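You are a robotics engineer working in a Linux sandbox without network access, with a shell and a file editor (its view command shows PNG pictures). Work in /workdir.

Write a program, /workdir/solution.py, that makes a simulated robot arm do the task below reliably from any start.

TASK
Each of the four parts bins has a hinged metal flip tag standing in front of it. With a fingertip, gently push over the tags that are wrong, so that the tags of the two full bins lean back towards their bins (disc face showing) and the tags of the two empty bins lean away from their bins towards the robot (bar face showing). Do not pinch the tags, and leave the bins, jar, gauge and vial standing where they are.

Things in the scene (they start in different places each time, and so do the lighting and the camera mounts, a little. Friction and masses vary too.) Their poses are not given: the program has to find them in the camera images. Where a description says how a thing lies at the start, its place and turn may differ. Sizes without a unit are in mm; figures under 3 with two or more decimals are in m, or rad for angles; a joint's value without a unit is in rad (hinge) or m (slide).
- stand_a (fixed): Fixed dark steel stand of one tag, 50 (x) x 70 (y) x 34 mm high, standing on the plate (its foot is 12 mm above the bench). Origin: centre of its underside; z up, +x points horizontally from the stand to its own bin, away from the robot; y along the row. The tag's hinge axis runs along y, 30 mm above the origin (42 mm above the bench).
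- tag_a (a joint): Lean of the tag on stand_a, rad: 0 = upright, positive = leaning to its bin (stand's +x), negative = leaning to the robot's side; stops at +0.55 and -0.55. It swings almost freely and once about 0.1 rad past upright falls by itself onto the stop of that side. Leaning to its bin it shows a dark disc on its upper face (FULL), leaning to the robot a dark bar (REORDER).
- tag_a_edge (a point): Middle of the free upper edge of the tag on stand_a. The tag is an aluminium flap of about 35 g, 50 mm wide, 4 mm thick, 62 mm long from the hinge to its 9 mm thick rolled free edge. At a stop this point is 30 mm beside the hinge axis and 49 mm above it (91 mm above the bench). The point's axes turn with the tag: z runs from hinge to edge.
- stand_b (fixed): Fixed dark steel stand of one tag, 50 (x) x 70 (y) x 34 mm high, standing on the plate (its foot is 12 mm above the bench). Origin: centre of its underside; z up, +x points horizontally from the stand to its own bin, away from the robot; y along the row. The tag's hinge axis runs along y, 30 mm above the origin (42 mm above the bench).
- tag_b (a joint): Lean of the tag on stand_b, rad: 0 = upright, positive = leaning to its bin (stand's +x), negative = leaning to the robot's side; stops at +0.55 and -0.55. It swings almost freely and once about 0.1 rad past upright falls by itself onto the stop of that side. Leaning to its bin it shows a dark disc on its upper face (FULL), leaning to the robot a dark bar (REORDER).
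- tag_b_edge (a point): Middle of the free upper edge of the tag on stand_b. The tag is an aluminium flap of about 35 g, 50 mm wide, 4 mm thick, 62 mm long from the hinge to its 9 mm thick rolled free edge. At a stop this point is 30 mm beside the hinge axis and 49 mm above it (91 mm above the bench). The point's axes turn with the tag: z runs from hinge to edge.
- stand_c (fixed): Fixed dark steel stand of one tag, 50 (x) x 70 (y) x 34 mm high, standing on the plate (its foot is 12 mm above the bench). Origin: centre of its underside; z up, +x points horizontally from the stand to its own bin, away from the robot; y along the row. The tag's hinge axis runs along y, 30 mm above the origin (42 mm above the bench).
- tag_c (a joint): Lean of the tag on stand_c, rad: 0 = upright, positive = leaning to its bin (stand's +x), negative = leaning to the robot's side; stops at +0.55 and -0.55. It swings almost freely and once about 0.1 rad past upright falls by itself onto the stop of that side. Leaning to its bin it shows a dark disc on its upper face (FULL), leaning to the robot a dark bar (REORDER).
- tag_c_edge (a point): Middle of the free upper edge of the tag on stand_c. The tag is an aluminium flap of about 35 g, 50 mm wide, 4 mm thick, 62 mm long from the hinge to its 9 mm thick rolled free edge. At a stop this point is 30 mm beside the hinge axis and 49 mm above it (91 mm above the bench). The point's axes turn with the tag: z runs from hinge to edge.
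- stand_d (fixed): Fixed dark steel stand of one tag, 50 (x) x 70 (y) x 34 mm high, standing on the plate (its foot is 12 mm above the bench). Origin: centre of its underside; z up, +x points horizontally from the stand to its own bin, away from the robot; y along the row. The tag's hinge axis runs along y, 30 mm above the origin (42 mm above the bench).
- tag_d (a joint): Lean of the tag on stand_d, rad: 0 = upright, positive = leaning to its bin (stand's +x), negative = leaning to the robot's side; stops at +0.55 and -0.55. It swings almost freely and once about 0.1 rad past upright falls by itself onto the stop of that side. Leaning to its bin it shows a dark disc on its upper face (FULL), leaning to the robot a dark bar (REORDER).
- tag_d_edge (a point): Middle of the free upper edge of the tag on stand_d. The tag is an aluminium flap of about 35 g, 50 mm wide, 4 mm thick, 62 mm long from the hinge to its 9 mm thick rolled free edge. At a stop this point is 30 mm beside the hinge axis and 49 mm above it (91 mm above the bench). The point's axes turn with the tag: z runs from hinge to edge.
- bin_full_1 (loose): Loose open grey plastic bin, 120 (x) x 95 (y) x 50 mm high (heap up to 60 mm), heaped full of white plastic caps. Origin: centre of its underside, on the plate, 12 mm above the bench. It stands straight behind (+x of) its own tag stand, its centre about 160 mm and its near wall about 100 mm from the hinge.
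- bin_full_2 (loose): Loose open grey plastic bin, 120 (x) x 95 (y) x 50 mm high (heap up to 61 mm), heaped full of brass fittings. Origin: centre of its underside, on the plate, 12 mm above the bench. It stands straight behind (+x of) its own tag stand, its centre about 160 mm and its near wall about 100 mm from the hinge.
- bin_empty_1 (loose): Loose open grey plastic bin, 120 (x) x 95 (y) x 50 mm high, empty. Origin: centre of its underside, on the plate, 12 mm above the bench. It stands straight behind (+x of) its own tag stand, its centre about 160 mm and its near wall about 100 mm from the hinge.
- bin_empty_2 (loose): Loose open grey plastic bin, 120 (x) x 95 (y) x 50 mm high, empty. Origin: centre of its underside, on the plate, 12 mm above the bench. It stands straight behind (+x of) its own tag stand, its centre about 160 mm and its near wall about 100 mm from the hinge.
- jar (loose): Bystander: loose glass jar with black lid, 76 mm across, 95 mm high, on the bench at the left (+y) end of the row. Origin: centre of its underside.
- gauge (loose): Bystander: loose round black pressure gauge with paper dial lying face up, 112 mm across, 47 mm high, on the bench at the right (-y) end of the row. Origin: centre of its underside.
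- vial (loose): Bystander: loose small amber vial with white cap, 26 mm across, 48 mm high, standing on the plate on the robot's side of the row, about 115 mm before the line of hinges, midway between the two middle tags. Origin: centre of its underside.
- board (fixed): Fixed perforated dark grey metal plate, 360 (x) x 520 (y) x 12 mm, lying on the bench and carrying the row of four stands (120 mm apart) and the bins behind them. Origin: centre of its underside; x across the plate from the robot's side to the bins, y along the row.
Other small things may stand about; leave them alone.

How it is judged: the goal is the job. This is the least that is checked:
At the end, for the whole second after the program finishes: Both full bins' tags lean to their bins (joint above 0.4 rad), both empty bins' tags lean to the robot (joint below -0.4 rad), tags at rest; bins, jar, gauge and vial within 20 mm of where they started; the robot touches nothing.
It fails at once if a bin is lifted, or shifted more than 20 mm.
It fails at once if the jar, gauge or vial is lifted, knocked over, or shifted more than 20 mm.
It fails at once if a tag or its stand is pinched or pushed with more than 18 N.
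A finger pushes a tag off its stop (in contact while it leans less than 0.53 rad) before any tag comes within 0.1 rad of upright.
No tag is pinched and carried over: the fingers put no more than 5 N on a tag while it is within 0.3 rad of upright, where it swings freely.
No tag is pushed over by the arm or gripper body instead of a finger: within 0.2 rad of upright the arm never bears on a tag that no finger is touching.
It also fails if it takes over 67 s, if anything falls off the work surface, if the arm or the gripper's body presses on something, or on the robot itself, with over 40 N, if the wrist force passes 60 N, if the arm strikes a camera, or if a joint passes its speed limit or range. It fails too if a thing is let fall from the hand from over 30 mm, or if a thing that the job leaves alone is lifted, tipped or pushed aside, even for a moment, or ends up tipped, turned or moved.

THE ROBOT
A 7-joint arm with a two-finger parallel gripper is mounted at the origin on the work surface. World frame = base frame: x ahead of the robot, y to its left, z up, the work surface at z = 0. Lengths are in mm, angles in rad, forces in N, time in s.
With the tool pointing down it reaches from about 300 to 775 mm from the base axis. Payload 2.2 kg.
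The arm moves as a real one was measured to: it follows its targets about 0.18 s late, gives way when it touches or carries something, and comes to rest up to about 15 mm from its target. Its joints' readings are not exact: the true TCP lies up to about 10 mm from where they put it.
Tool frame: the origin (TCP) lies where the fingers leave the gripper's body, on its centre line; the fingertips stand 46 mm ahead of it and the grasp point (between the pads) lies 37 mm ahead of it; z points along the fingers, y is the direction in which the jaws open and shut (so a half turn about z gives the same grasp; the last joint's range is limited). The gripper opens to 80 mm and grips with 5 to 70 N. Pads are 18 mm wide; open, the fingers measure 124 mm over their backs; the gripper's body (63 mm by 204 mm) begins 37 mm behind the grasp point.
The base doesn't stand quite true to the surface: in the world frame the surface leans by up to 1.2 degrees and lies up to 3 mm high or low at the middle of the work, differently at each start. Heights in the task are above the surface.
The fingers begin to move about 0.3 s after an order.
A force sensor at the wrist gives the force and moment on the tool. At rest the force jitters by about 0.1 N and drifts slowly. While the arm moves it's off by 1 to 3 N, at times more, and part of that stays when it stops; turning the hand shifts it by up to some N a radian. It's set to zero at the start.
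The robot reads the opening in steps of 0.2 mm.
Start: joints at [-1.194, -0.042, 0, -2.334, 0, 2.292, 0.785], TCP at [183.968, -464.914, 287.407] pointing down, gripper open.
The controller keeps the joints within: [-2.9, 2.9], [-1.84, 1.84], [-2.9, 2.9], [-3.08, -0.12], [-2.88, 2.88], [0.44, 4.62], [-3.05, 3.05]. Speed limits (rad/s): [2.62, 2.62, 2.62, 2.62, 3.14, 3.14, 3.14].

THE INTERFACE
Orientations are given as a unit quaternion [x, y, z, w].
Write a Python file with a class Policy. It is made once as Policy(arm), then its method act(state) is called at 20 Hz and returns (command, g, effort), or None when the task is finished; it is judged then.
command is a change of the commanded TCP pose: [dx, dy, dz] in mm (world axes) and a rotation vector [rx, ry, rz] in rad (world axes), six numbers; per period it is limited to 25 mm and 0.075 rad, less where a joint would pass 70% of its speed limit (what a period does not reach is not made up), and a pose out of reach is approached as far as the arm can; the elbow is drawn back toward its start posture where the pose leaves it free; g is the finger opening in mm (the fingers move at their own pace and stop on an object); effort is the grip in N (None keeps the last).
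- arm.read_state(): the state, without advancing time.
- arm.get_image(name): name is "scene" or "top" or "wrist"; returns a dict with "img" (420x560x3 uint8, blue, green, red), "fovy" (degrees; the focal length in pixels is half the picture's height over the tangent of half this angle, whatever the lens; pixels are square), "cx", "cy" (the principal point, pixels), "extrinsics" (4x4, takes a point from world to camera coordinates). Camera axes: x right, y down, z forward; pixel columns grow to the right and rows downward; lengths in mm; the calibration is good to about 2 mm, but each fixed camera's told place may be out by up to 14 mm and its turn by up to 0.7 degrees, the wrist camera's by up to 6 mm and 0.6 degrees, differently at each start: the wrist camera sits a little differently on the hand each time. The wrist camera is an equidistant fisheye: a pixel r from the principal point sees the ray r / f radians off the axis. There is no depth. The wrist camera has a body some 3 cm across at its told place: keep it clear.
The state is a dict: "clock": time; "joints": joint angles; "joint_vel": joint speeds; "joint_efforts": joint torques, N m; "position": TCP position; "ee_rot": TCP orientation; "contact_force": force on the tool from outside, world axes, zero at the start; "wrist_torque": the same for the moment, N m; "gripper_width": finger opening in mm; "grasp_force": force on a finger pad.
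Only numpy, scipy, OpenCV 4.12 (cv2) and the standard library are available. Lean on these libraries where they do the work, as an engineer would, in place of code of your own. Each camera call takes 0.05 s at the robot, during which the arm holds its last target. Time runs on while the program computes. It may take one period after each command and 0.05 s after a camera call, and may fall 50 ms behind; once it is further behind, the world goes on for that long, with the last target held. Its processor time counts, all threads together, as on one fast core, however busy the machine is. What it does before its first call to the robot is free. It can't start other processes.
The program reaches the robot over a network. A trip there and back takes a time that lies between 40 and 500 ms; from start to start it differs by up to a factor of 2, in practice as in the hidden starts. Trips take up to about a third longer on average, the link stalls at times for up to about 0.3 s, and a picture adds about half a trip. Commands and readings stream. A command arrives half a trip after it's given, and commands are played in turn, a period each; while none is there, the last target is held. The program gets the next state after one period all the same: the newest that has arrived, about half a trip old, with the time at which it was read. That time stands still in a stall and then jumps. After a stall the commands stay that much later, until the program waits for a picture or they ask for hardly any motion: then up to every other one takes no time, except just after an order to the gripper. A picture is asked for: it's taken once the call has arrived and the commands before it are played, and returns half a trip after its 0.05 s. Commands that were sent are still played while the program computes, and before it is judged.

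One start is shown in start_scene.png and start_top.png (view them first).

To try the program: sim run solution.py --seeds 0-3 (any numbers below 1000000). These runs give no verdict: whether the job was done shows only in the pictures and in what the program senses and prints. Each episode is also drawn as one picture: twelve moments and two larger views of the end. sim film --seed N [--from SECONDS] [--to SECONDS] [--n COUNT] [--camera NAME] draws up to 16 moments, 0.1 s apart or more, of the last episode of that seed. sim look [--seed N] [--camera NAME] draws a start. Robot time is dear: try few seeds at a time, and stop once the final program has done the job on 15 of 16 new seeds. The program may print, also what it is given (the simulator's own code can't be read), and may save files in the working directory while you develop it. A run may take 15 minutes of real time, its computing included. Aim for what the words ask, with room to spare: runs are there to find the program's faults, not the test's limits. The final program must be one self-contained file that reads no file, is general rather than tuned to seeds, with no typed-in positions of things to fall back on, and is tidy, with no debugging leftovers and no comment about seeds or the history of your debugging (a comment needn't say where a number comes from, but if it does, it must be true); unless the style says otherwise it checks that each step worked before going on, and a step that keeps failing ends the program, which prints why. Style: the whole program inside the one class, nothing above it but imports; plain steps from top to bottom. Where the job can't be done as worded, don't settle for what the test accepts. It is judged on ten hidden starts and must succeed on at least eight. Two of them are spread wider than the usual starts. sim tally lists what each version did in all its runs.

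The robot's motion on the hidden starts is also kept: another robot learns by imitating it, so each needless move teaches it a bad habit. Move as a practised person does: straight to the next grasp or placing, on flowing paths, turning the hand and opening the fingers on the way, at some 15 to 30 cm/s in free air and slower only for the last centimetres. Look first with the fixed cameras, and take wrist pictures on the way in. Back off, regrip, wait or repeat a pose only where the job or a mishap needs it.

View /workdir/start_scene.png

View /workdir/start_top.png

```bash
cd /workdir; ls -la; sim --help; nproc; python3 -c "import cv2,scipy;print(cv2.__version__,scipy.__version__)"
```

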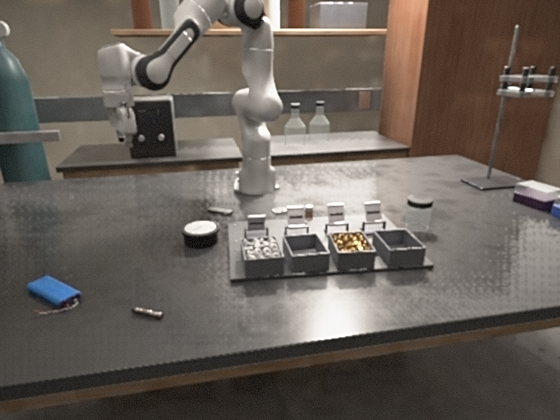

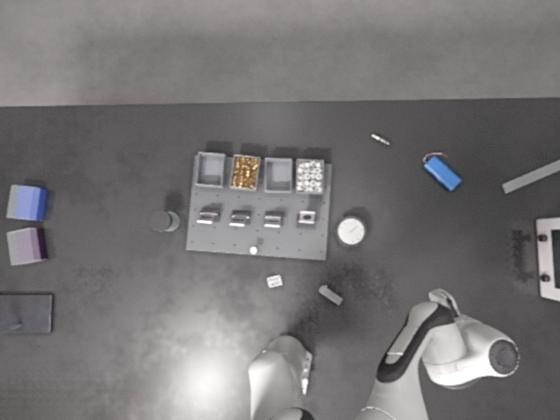

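```text
total 588
drwxr-xr-x  3 agent agent   4096 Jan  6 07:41 .
drwxr-xr-x 23 root  root    4096 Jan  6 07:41 ..
drwxr-xr-x  2 agent agent   4096 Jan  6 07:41 pics
-rw-r--r--  1 agent agent 321792 Jan  1  1970 start_scene.png
-rw-r--r--  1 agent agent 266069 Jan  1  1970 start_top.png
usage: sim [-h] {run,look,film,tally} ...

positional arguments:
  {run,look,film,tally}

options:
  -h, --help            show this help message and exit
4
4.12.0 1.16.1
```

```bash
cd /workdir; sim run --help; sim look --help; sim film --help; ls pics
cat > probe.py <<'E'
import numpy as np, pickle, time, os
class Policy:
    def __init__(s, arm):
        s.arm=arm
    def act(s, st):
        print(st)
        d={}
        for n in ("scene","top","wrist"):
            d[n]=s.arm.get_image(n)
            print(n,{k:v for k,v in d[n].items() if k!='img'}, s.arm.read_state()['clock'])
        d['st']=st
        os.makedirs('data',exist_ok=True)
        pickle.dump(d,open('data/p_%d.pkl'%(time.time()*1000),'wb'))
        return None
E
sim run probe.py --seeds 0-1; ls data pics
```

```text
usage: sim run [-h] [--seeds SEEDS] [--film] program

positional arguments:
  program

options:
  -h, --help     show this help message and exit
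  --seeds SEEDS
  --film
usage: sim look [-h] [--seed SEED] [--camera CAMERA]

options:
  -h, --help       show this help message and exit
  --seed SEED
  --camera CAMERA
usage: sim film [-h] [--seed SEED] [--from START] [--to STOP] [--n N]
                [--camera CAMERA]

options:
  -h, --help       show this help message and exit
  --seed SEED
  --from START
  --to STOP
  --n N
  --camera CAMERA
seed 0: ran (1.68 s)
  peaks (forces smoothed over 0.04 s; joint_speed as a share of its limit): {'wrist_N': 0.05, 'joint_speed': 0.0}
  printed:
    {'clock': 0.0, 'joints': array([-1.19412026e+00, -4.26132009e-02,  1.38811396e-04, -2.33748557e+00,
           -6.96466808e-08,  2.29231577e+00,  7.85438234e-01]), 'joint_vel': array([-0.00350719, -0.00172236, -0.00275808, -0.00039877,  0.00164391,
            0.00508113,  0.0005912 ]), 'joint_efforts': array([-1.26084339e-01, -2.65941372e+01, -1.45075007e-01,  2.12284227e+01,
            4.72813482e-01,  2.40254663e+00,  1.10969250e-02]), 'position': array([ 183.55000889, -463.8341512 ,  286.42663197]), 'ee_rot': array([ 8.27018752e-01, -5.62172883e-01, -1.05888677e-03, -7.16116698e-04]), 'contact_force': array([0., 0., 0.]), 'wrist_torque': array([-0.00165366, -0.00106965, -0.00248737]), 'grasp_force': 0.0, 'gripper_width': 80.608}
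    scene {'fovy': 54.71581058697025, 'cx': 273.1493749430687, 'cy': 216.94170384978472, 'extrinsics': array([[ 1.98185799e-01,  9.79945663e-01,  2.07095865e-02,
            -8.92394023e+01],
           [ 3.84851243e-01, -5.83662997e-02, -9.21131313e-01,
            -1.15599526e+02],
           [-9.01449893e-01,  1.90525255e-01, -3.88700678e-01,
             1.63907584e+03],
           [ 0.00000000e+00,  0.00000000e+00,  0.00000000e+00,
             1.00000000e+00]])} 0.1
    top {'fovy': 64.9187948018271, 'cx': 283.9959752452478, 'cy': 210.5332796447646, 'extrinsics': array([[-1.30421268e-02, -9.99869118e-01, -9.57334600e-03,
            -2.16783670e+01],
           [-9.97414873e-01,  1.36855324e-02, -7.05427270e-02,
             5.34676061e+02],
           [ 7.06645106e-02,  8.62857050e-03, -9.97462819e-01,
             1.19082601e+03],
           [ 0.00000000e+00,  0.00000000e+00,  0.00000000e+00,
             1.00000000e+00]])} 0.225
    wrist {'fovy': 61.40712971807465, 'cx': 274.69998963415577, 'cy': 212.5039283507861, 'extrinsics': array([[-9.29900785e-01, -3.67810149e-01,  4.74157546e-04,
             1.08272640e+00],
           [-3.40716994e-01,  8.61887813e-01,  3.75581321e-01,
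             4.13695810e+02],
           [-1.38551292e-01,  3.49091812e-01, -9.26789322e-01,
             5.25612921e+02],
           [ 0.00000000e+00,  0.00000000e+00,  0.00000000e+00,
             1.00000000e+00]])} 0.3583
seed 1: ran (1.82 s)
  peaks (forces smoothed over 0.04 s; joint_speed as a share of its limit): {'wrist_N': 0.07, 'joint_speed': 0.0}
  printed:
    {'clock': 0.0, 'joints': array([-1.19409587e+00, -4.25891272e-02,  1.04626142e-04, -2.33750857e+00,
            6.91631890e-06,  2.29237893e+00,  7.85389536e-01]), 'joint_vel': array([-2.90970681e-03,  2.33492774e-06,  3.78180310e-03,  2.99562500e-03,
            2.13824394e-03,  3.04901813e-03,  1.45032209e-03]), 'joint_efforts': array([ 4.08936658e-01, -2.66897127e+01,  4.11987726e-01,  2.11982221e+01,
            4.84714615e-01,  2.40143639e+00,  1.06433422e-02]), 'position': array([ 183.54652668, -463.83704502,  286.41027051]), 'ee_rot': array([ 8.27028405e-01, -5.62158700e-01, -1.05032634e-03, -7.14392299e-04]), 'contact_force': array([0., 0., 0.]), 'wrist_torque': array([ 0.00245456, -0.00561593,  0.00166153]), 'grasp_force': 0.0, 'gripper_width': 80.608}
    scene {'fovy': 54.71581058697025, 'cx': 273.1493749430687, 'cy': 216.94170384978472, 'extrinsics': array([[ 2.19334400e-01,  9.75619295e-01,  7.70799905e-03,
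            -1.06154661e+02],
           [ 3.48361740e-01, -7.09326465e-02, -9.34672487e-01,
            -1.19744827e+02],
           [-9.11337763e-01,  2.07691001e-01, -3.55426405e-01,
             1.63351843e+03],
           [ 0.00000000e+00,  0.00000000e+00,  0.00000000e+00,
             1.00000000e+00]])} 0.1333
    top {'fovy': 64.9187948018271, 'cx': 283.9959752452478, 'cy': 210.5332796447646, 'extrinsics': array([[-1.99770139e-02, -9.99781501e-01, -6.15375307e-03,
             5.76917296e+00],
           [-9.97682616e-01,  2.03347254e-02, -6.49299356e-02,
             5.21177905e+02],
           [ 6.50408833e-02,  4.84238623e-03, -9.97870851e-01,
             1.20748969e+03],
           [ 0.00000000e+00,  0.00000000e+00,  0.00000000e+00,
             1.00000000e+00]])} 0.3083
    wrist {'fovy': 61.40712971807465, 'cx': 274.69998963415577, 'cy': 212.5039283507861, 'extrinsics': array([[-9.29900885e-01, -3.67809896e-01,  4.74164955e-04,
             1.08537570e+00],
           [-3.40716535e-01,  8.61887346e-01,  3.75582808e-01,
             4.13696723e+02],
           [-1.38551750e-01,  3.49093230e-01, -9.26788719e-01,
             5.25609373e+02],
           [ 0.00000000e+00,  0.00000000e+00,  0.00000000e+00,
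             1.00000000e+00]])} 0.475
2 run
data:
p_1799221459449.pkl
p_1799221459640.pkl

pics:
```

```bash
cd /workdir; sed -i '/print/d' probe.py; sim run probe.py --seeds 2-11 | tail -3; cat > v.py <<'E'
import pickle,glob,cv2,numpy as np
from scipy.spatial.transform import Rotation as R
np.set_printoptions(precision=3,suppress=True)
fs=sorted(glob.glob('data/p_*'))
ims=[]
for f in fs:
    d=pickle.load(open(f,'rb'))
    ims.append(d['top']['img'][80:330,120:440])
E=np.linalg.inv(d['wrist']['extrinsics']);T=np.eye(4);T[:3,:3]=R.from_quat(d['st']['ee_rot']).as_matrix();T[:3,3]=d['st']['position']
print(np.linalg.inv(T)@E);print(T)
for n in('top','scene'):print(np.linalg.inv(d[n]['extrinsics']))
cv2.imwrite('a.png',cv2.resize(np.vstack([np.hstack(ims[i:i+4]) for i in (0,4,8)]),None,fx=1.5,fy=1.5,interpolation=cv2.INTER_CUBIC))
cv2.imwrite('b.png',d['wrist']['img'])
E
python3 v.py
```

View /workdir/a.png

View /workdir/b.png

```text
seed 11: ran (1.75 s)
  peaks (forces smoothed over 0.04 s; joint_speed as a share of its limit): {'wrist_N': 0.06, 'joint_speed': 0.0}
10 run
[[ -0.     -0.928  -0.373  81.883]
 [  1.     -0.      0.     -1.162]
 [ -0.     -0.373   0.928 -45.554]
 [  0.      0.      0.      1.   ]]
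[[   0.368   -0.93    -0.001  183.541]
 [  -0.93    -0.368    0.002 -463.825]
 [  -0.003   -0.      -1.     286.399]
 [   0.       0.       0.       1.   ]]
[[  -0.004   -0.997    0.08   418.081]
 [  -1.       0.005    0.007  -14.754]
 [  -0.007   -0.08    -0.997 1247.897]
 [   0.       0.       0.       1.   ]]
[[   0.175    0.386   -0.906 1528.806]
 [   0.985   -0.075    0.158 -203.707]
 [  -0.007   -0.919   -0.393  517.861]
 [   0.       0.       0.       1.   ]]
```

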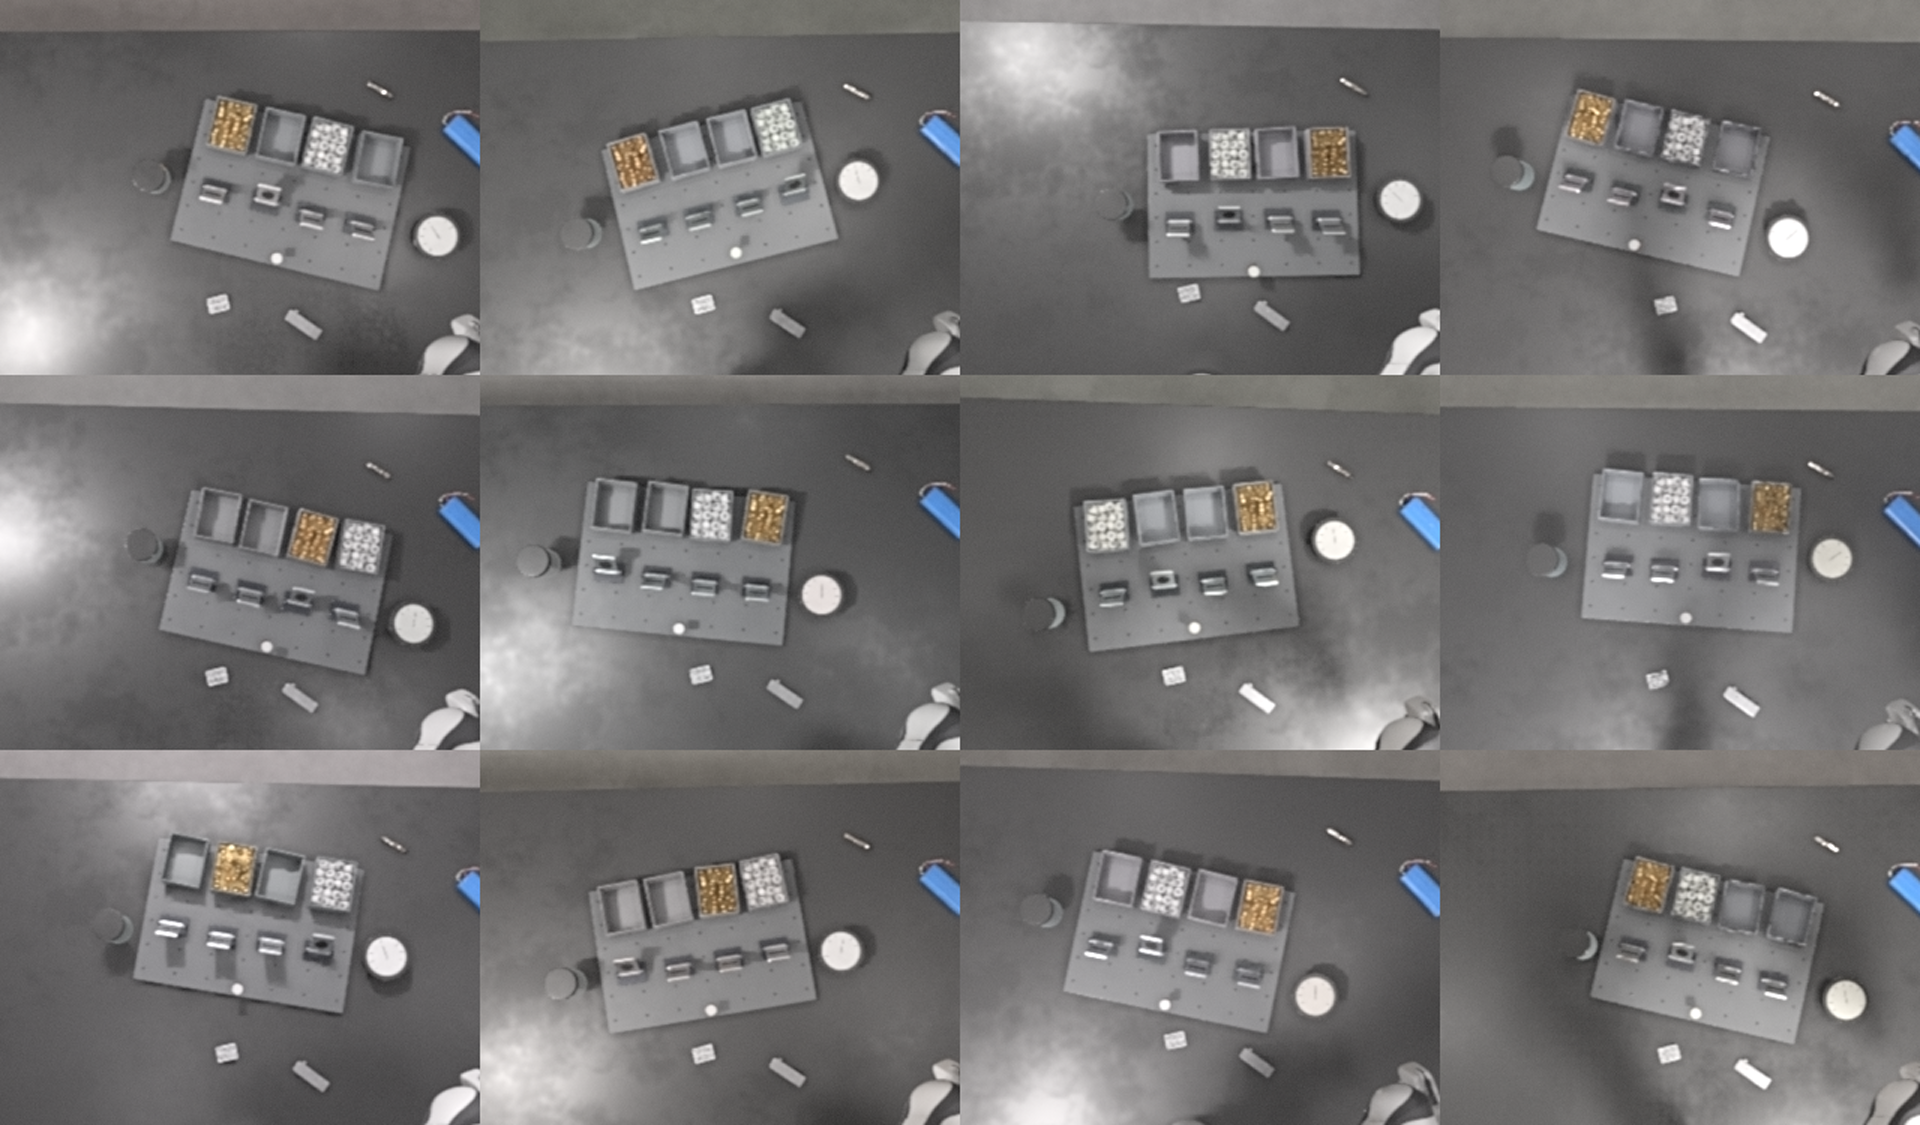

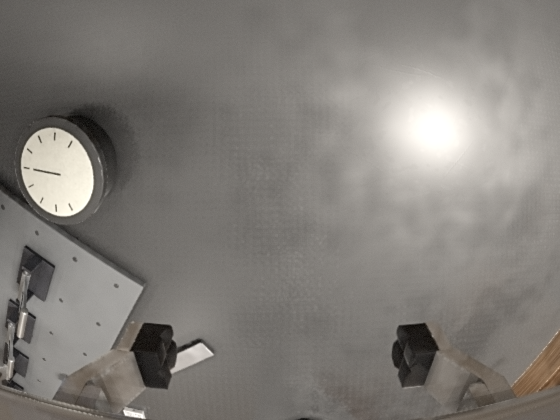

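```bash
cd /workdir; cat > v.py <<'E'
import pickle,glob,cv2,numpy as np
fs=sorted(glob.glob('data/p_*'))
ims=[]
for f in fs:
    d=pickle.load(open(f,'rb'))
    ims.append(d['scene']['img'][170:320,170:470])
cv2.imwrite('a.png',cv2.resize(np.vstack([np.hstack(ims[i:i+3]) for i in (0,3,6,9)]),None,fx=2.2,fy=2.2,interpolation=cv2.INTER_CUBIC))
d=pickle.load(open(fs[2],'rb'))
cv2.imwrite('b.png',cv2.resize(d['top']['img'][150:280,230:410],None,fx=7,fy=7,interpolation=cv2.INTER_CUBIC))
E
python3 v.py
```

View /workdir/a.png

View /workdir/b.png

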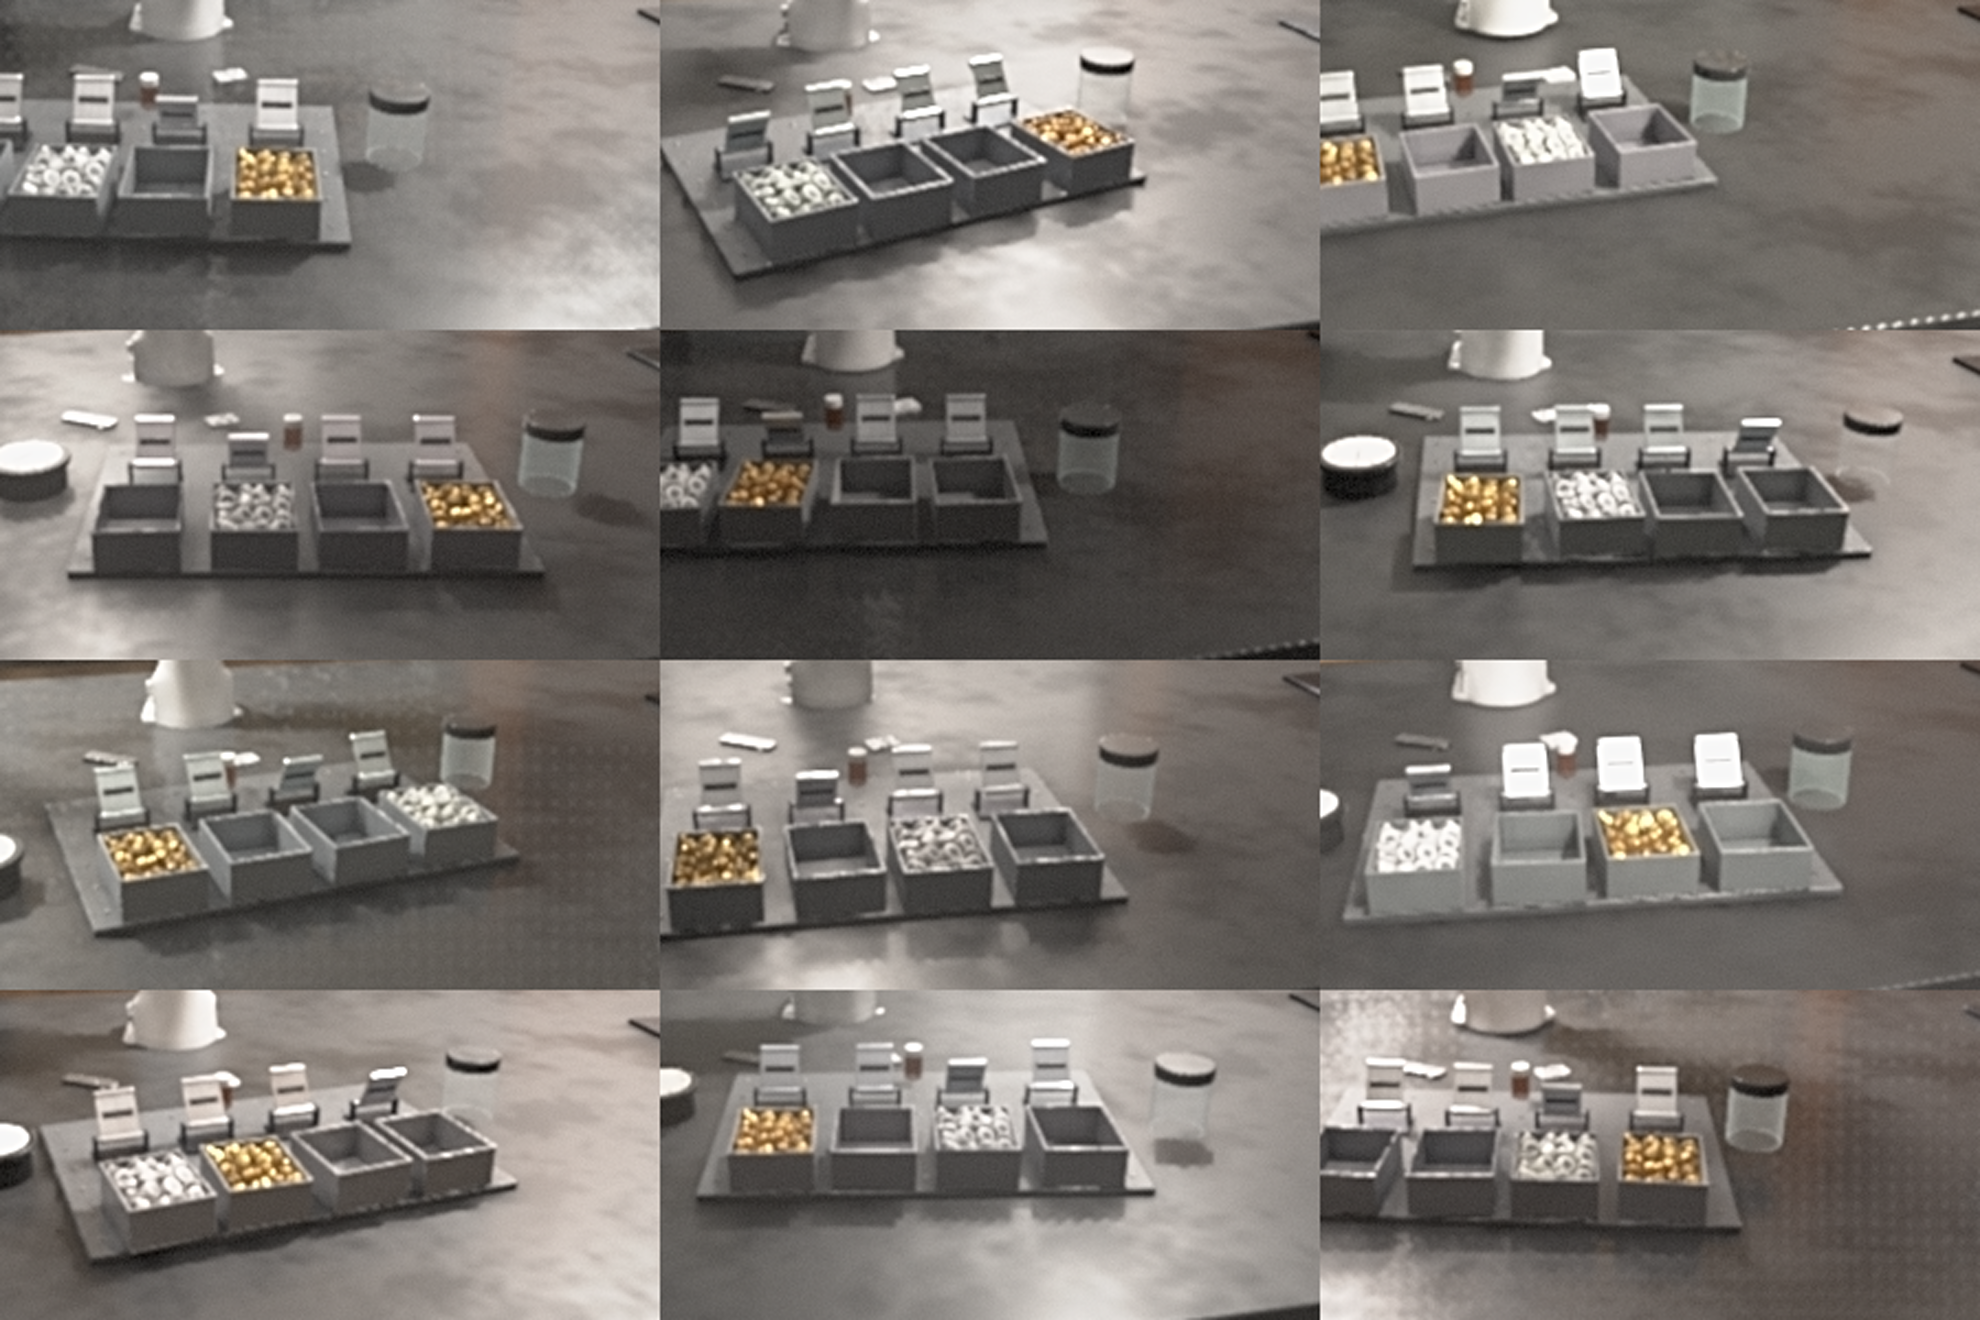

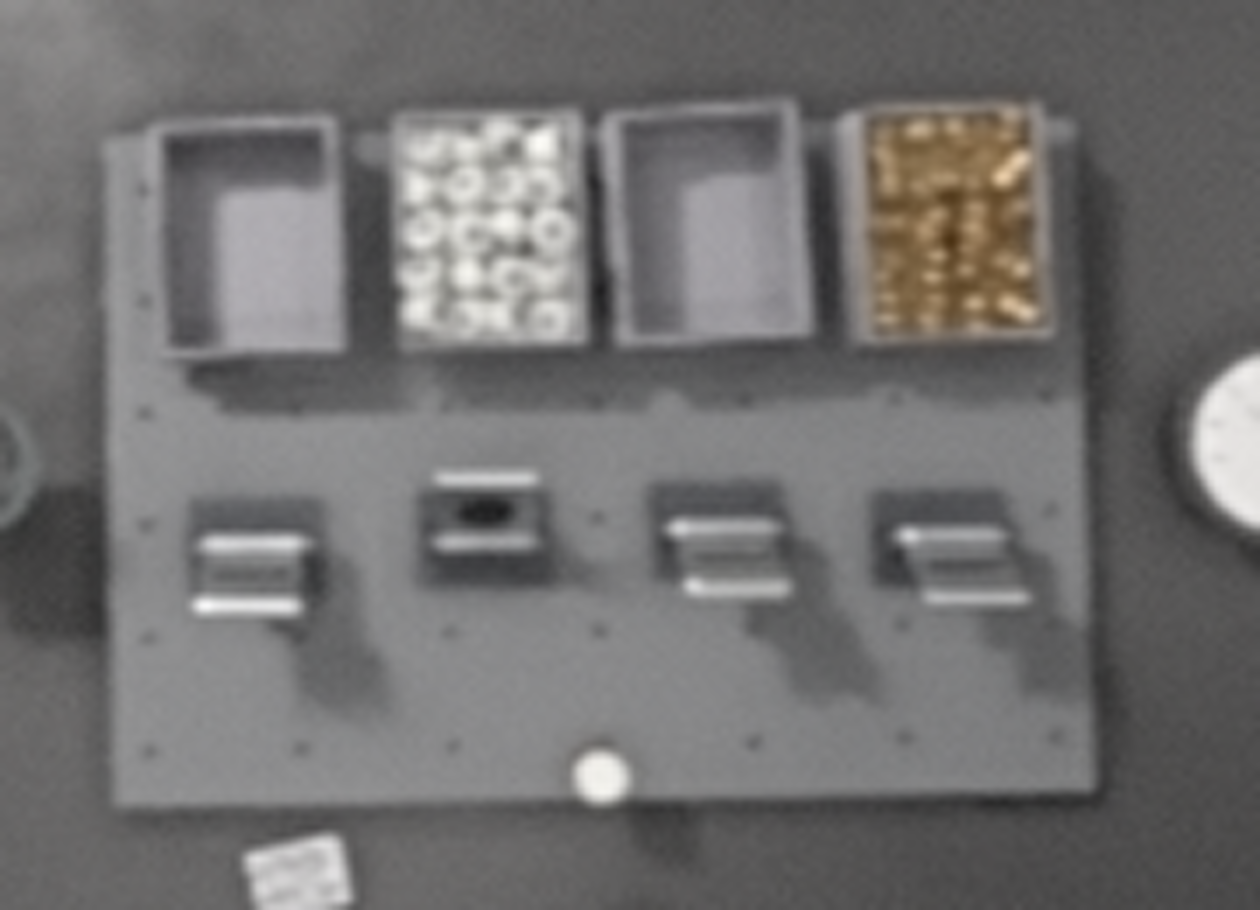

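```bash
cd /workdir; cat > v.py <<'E'
import pickle,glob,cv2,numpy as np
fs=sorted(glob.glob('data/p_*'))
def proj(c,P):
    p=P@c['extrinsics'][:3,:3].T+c['extrinsics'][:3,3];f=210/np.tan(np.radians(c['fovy'])/2)
    return p[...,:2]/p[...,2:]*f+[c['cx'],c['cy']]
ims=[]
for f in fs:
    d=pickle.load(open(f,'rb'));c=d['top']
    X,Y=np.meshgrid(np.arange(900,250,-1.6),np.arange(400,-400,-1.6),indexing='ij')
    uv=proj(c,np.dstack([X,Y,0*X+42])).astype('f4')
    im=cv2.remap(c['img'],uv,None,cv2.INTER_CUBIC)
    for x in range(300,900,100): cv2.putText(im,'-%d'%x,(0,int((900-x)/1.6)+4),0,.4,(0,255,0))
    for y in range(-300,400,100): cv2.putText(im,'|%d'%y,(int((400-y)/1.6),400),0,.4,(0,255,0))
    ims.append(im)
cv2.imwrite('a.png',np.vstack([np.hstack(ims[i:i+4]) for i in (0,4,8)]))
E
python3 v.py
```

View /workdir/a.png

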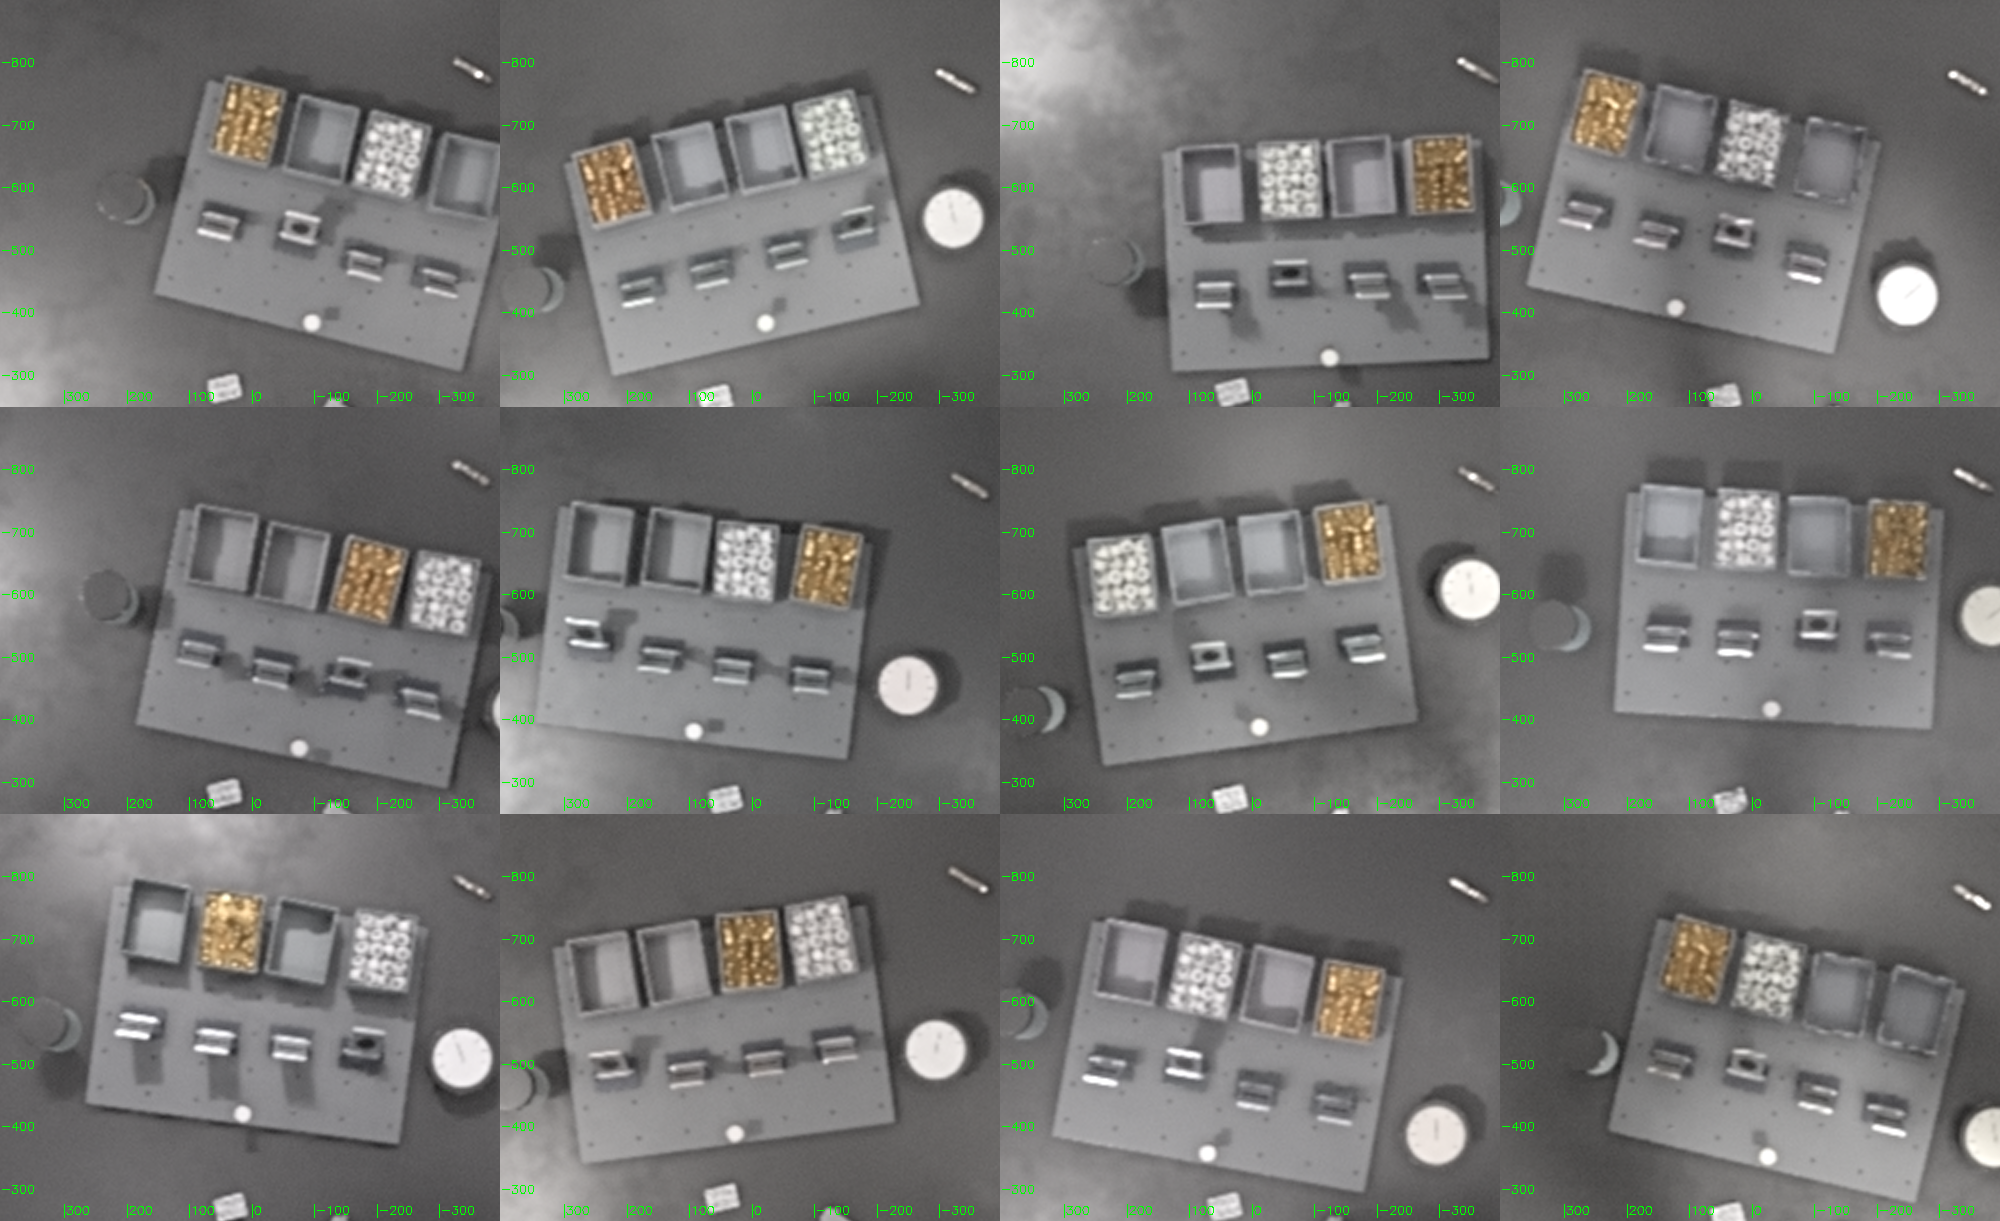

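```bash
cd /workdir; cat > probe2.py <<'E'
import numpy as np, pickle, time, os
from scipy.spatial.transform import Rotation as R
class Policy:
    def __init__(s, arm):
        s.arm=arm; s.g=None
    def act(s, st):
        s.st=st
        if s.g is None: s.g=s.run()
        return next(s.g,None)
    def run(s):
        p=s.st['position'].copy(); r=R.from_quat(s.st['ee_rot']); out=[];log=[]
        out.append({n:s.arm.get_image(n) for n in ('top','scene')})
        for q in [(470,-200,290),(470,-20,240),(440,-65,185),(500,55,175)]:
            q=np.array(q,float); dr=(R.from_quat([1,0,0,0])*r.inv()).as_rotvec(); n=int(max(np.linalg.norm(q-p)/10,16))
            u=np.linspace(0,1,n+1);u=u*u*(3-2*u)
            for k,du in enumerate(np.diff(u)):
                log.append((s.st['clock'],*(p+(q-p)*u[k]),*s.st['position'],*s.st['contact_force']))
                yield np.r_[(q-p)*du,dr*du],0,5
            p=q;r=R.from_quat([1,0,0,0])
            a=s.arm.get_image('wrist');sa=s.arm.read_state()
            for k in range(12):
                log.append((s.st['clock'],*p,*s.st['position'],*s.st['contact_force']))
                yield np.zeros(6),0,5
            out.append(dict(moving=a,sa=sa,wrist=s.arm.get_image('wrist'),st=s.st,scene=s.arm.get_image('scene')))
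            print(q,s.st['position'].round(1),(R.from_quat(s.st['ee_rot'])*r.inv()).as_rotvec().round(4),s.st['gripper_width'])
        pickle.dump((out,log),open('data/w_%d.pkl'%(time.time()*1000),'wb'))
E
sim run probe2.py --seeds 2;sim run probe2.py --seeds 4;sim run probe2.py --seeds 8
cat > v.py <<'E'
import pickle,glob,cv2,numpy as np
fs=sorted(glob.glob('data/w_*'))
cv2.imwrite('a.png',np.vstack([np.hstack([o['wrist']['img'] for o in pickle.load(open(f,'rb'))[0][1:]]) for f in fs]))
np.set_printoptions(precision=2,suppress=True,linewidth=150,threshold=10000)
print(np.array(pickle.load(open(fs[0],'rb'))[1])[::2])
E
python3 v.py
```

View /workdir/a.png

```text
seed 2: ran (10.16 s)
  peaks (forces smoothed over 0.04 s; joint_speed as a share of its limit): {'wrist_N': 1.59, 'joint_speed': 0.2}
  printed:
    [ 470. -200.  290.] [ 464.2 -196.4  287.9] [ 0.0014 -0.005  -0.021 ] 0.458
    [470. -20. 240.] [469.8 -22.  238.9] [0.0017 0.0145 0.0159] 0.458
    [440. -65. 185.] [439.1 -63.7 185. ] [ 0.0091  0.0118 -0.0218] 0.458
    [500.  55. 175.] [493.9  53.4 173.6] [ 0.0105 -0.0057  0.0094] 0.458
seed 2 drawn, picture: /workdir/pics/film_13_2.png
1 run
seed 4: ran (10.12 s)
  peaks (forces smoothed over 0.04 s; joint_speed as a share of its limit): {'wrist_N': 1.99, 'joint_speed': 0.2}
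  printed:
    [ 470. -200.  290.] [ 464.2 -196.4  287.9] [ 0.0012 -0.0046 -0.0208] 0.458
    [470. -20. 240.] [470.3 -21.8 239.4] [0.0015 0.0145 0.0207] 0.458
    [440. -65. 185.] [439.1 -63.7 185.1] [ 0.0091  0.0117 -0.0217] 0.458
    [500.  55. 175.] [494.   53.4 173.5] [ 0.0104 -0.0058  0.0093] 0.458
seed 4 drawn, picture: /workdir/pics/film_14_4.png
1 run
seed 8: ran (10.56 s)
  peaks (forces smoothed over 0.04 s; joint_speed as a share of its limit): {'wrist_N': 1.61, 'joint_speed': 0.2}
  printed:
    [ 470. -200.  290.] [ 464.2 -196.4  287.9] [ 0.0014 -0.005  -0.0209] 0.458
    [470. -20. 240.] [469.9 -22.  238.8] [0.0017 0.0146 0.0161] 0.458
    [440. -65. 185.] [439.1 -63.6 185.1] [ 0.0091  0.0117 -0.0218] 0.458
    [500.  55. 175.] [494.   53.4 173.6] [ 0.0105 -0.0057  0.01  ] 0.458
seed 8 drawn, picture: /workdir/pics/film_15_8.png
1 run
[[   0.    183.57 -463.84  286.42  183.57 -463.84  286.42    0.      0.      0.  ]
 [   0.46  185.87 -461.72  286.45  183.54 -463.83  286.39    0.01    0.01   -0.03]
 [   0.55  192.42 -455.68  286.53  183.55 -463.85  286.45   -0.02   -0.1     0.16]
 [   0.66  202.74 -446.18  286.66  184.19 -463.35  286.16   -0.48    0.19    0.23]
 [   0.76  216.31 -433.68  286.83  188.45 -460.64  285.11   -0.43   -0.91   -0.17]
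 [   0.86  232.64 -418.64  287.03  197.51 -454.98  283.21    0.55   -0.86    0.18]
 [   0.95  251.22 -401.52  287.27  209.63 -446.58  281.45   -0.59   -0.77    0.03]
 [   1.06  271.56 -382.79  287.52  227.57 -432.57  280.5    -0.87   -1.29    0.31]
 [   1.16  293.15 -362.9   287.79  246.51 -416.31  280.79   -1.14   -1.26    0.53]
 [   1.26  315.49 -342.32  288.07  266.97 -397.66  281.71   -1.1    -1.81   -0.85]
 [   1.36  338.08 -321.51  288.35  288.49 -377.25  282.73   -1.16   -0.59   -2.44]
 [   1.46  360.42 -300.94  288.63  310.65 -355.74  283.63    0.95    1.01   -2.47]
 [   1.56  382.01 -281.05  288.9   332.9  -333.88  284.3     0.09    1.88   -0.78]
 [   1.66  402.35 -262.32  289.15  353.98 -311.46  284.27   -0.47   -0.25   -0.78]
 [   1.75  420.93 -245.2   289.39  371.47 -290.67  284.16    0.3    -0.69   -0.57]
 [   1.86  437.26 -230.16  289.59  390.23 -267.14  285.24    0.23    0.02   -1.05]
 [   1.96  450.83 -217.66  289.76  406.61 -247.64  287.66   -1.05    0.66    0.53]
 [   2.06  461.15 -208.15  289.89  422.2  -230.83  289.73    0.88   -0.55   -0.93]
 [   2.16  467.7  -202.12  289.97  436.29 -217.01  290.59    0.3     1.38    0.32]
 [   2.25  470.   -200.    290.    447.16 -207.2   290.37   -0.62    0.24    0.34]
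 [   2.51  470.   -200.    290.    463.24 -195.19  288.16    0.38    0.72    0.07]
 [   2.61  470.   -200.    290.    464.17 -195.48  287.72   -0.06    0.6    -0.18]
 [   2.71  470.   -200.    290.    464.18 -196.08  287.67   -0.15    0.62   -0.24]
 [   2.8   470.   -200.    290.    464.1  -196.49  287.78   -0.24    0.46   -0.11]
 [   2.91  470.   -200.    290.    464.11 -196.52  287.85   -0.2     0.48   -0.15]
 [   3.01  470.   -200.    290.    464.19 -196.39  287.88   -0.08    0.25   -0.09]
 [   3.37  470.   -193.83  288.29  464.26 -196.19  287.96   -0.02    0.43    0.04]
 [   3.48  470.   -177.28  283.69  464.31 -196.11  287.97   -0.31    0.06    0.09]
 [   3.58  470.   -153.33  277.04  465.35 -193.57  287.74    0.02   -0.3     0.64]
 [   3.67  470.   -124.94  269.15  467.55 -184.59  285.8    -0.83   -2.49    1.43]
 [   3.77  470.    -95.06  260.85  469.73 -167.26  280.48   -1.44    0.52    0.91]
 [   3.88  470.    -66.67  252.96  472.35 -142.26  272.4    -0.54    0.66    1.83]
 [   3.98  470.    -42.72  246.31  474.22 -111.82  263.03    0.41    1.37    0.03]
 [   4.07  470.    -26.17  241.71  474.59  -82.87  254.9     2.18    0.05   -1.86]
 [   4.17  470.    -20.    240.    473.5   -52.29  247.12   -2.78    2.05   -0.03]
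 [   4.42  470.    -20.    240.    470.1   -18.5   238.97   -0.5     1.38   -0.11]
 [   4.52  470.    -20.    240.    469.91  -18.68  238.73   -0.22    0.56    0.55]
 [   4.62  470.    -20.    240.    469.89  -20.13  238.76   -0.      0.23    0.39]
 [   4.72  470.    -20.    240.    469.84  -21.45  238.79    0.31    0.05    0.51]
 [   4.83  470.    -20.    240.    469.82  -22.11  238.84    0.12    0.52   -0.1 ]
 [   4.92  470.    -20.    240.    469.84  -22.05  238.9    -0.1     0.32    0.03]
 [   5.29  468.71  -21.93  237.64  469.87  -21.51  238.96   -0.02    0.55    0.07]
 [   5.39  465.31  -27.03  231.41  469.87  -21.7   238.98    0.01    0.74   -0.03]
 [   5.49  460.51  -34.24  222.6   469.3   -22.8   238.19    0.      1.01    0.32]
 [   5.59  455.    -42.5   212.5   466.91  -25.9   235.04   -0.5     1.9     0.86]
 [   5.69  449.49  -50.76  202.4   462.5   -31.38  228.85    0.82    0.92   -0.01]
 [   5.79  444.69  -57.97  193.59  456.97  -38.59  219.89    0.39    1.15   -0.18]
 [   5.89  441.29  -63.07  187.36  451.16  -46.54  209.52    0.56   -1.05    0.31]
 [   5.99  440.    -65.    185.    445.83  -54.05  199.42   -0.18    0.34   -0.66]
 [   6.22  440.    -65.    185.    439.05  -63.9   185.61   -0.3     0.1    -0.29]
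 [   6.33  440.    -65.    185.    438.89  -64.29  185.03    0.17    0.31    0.35]
 [   6.42  440.    -65.    185.    439.    -64.07  185.06    0.14    0.22   -0.08]
 [   6.53  440.    -65.    185.    439.04  -63.82  185.07    0.1     0.19   -0.02]
 [   6.62  440.    -65.    185.    439.07  -63.68  185.07   -0.07    0.19   -0.02]
 [   6.72  440.    -65.    185.    439.06  -63.67  185.04   -0.07    0.47    0.03]
 [   7.1   442.58  -59.84  184.57  439.05  -63.7   185.02   -0.12    0.39    0.01]
 [   7.19  449.38  -46.25  183.44  439.09  -63.63  185.05    0.2     0.06    0.05]
 [   7.3   458.98  -27.03  181.84  439.62  -61.1   185.12    0.11   -0.6     0.63]
 [   7.4   470.     -5.    180.    441.36  -53.2   185.07   -0.83   -0.75   -0.27]
 [   7.5   481.02   17.03  178.16  446.34  -38.31  184.85    0.28   -0.29   -0.17]
 [   7.6   490.62   36.25  176.56  454.74  -18.07  184.42    0.38   -0.61    1.17]
 [   7.7   497.42   49.84  175.43  465.03    4.6   183.33   -0.14    1.06   -0.2 ]
 [   7.8   500.     55.    175.    475.31   26.28  181.43   -0.72    0.89    1.11]
 [   8.04  500.     55.    175.    491.05   55.2   175.28   -0.01    1.83    0.11]
 [   8.14  500.     55.    175.    492.95   55.78  173.83   -0.      0.5     0.26]
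 [   8.24  500.     55.    175.    493.54   55.27  173.5    -0.15    0.6    -0.1 ]
 [   8.34  500.     55.    175.    493.76   54.5   173.59   -0.21    0.54    0.17]
 [   8.44  500.     55.    175.    493.92   53.75  173.62    0.15   -0.02    0.04]]
```

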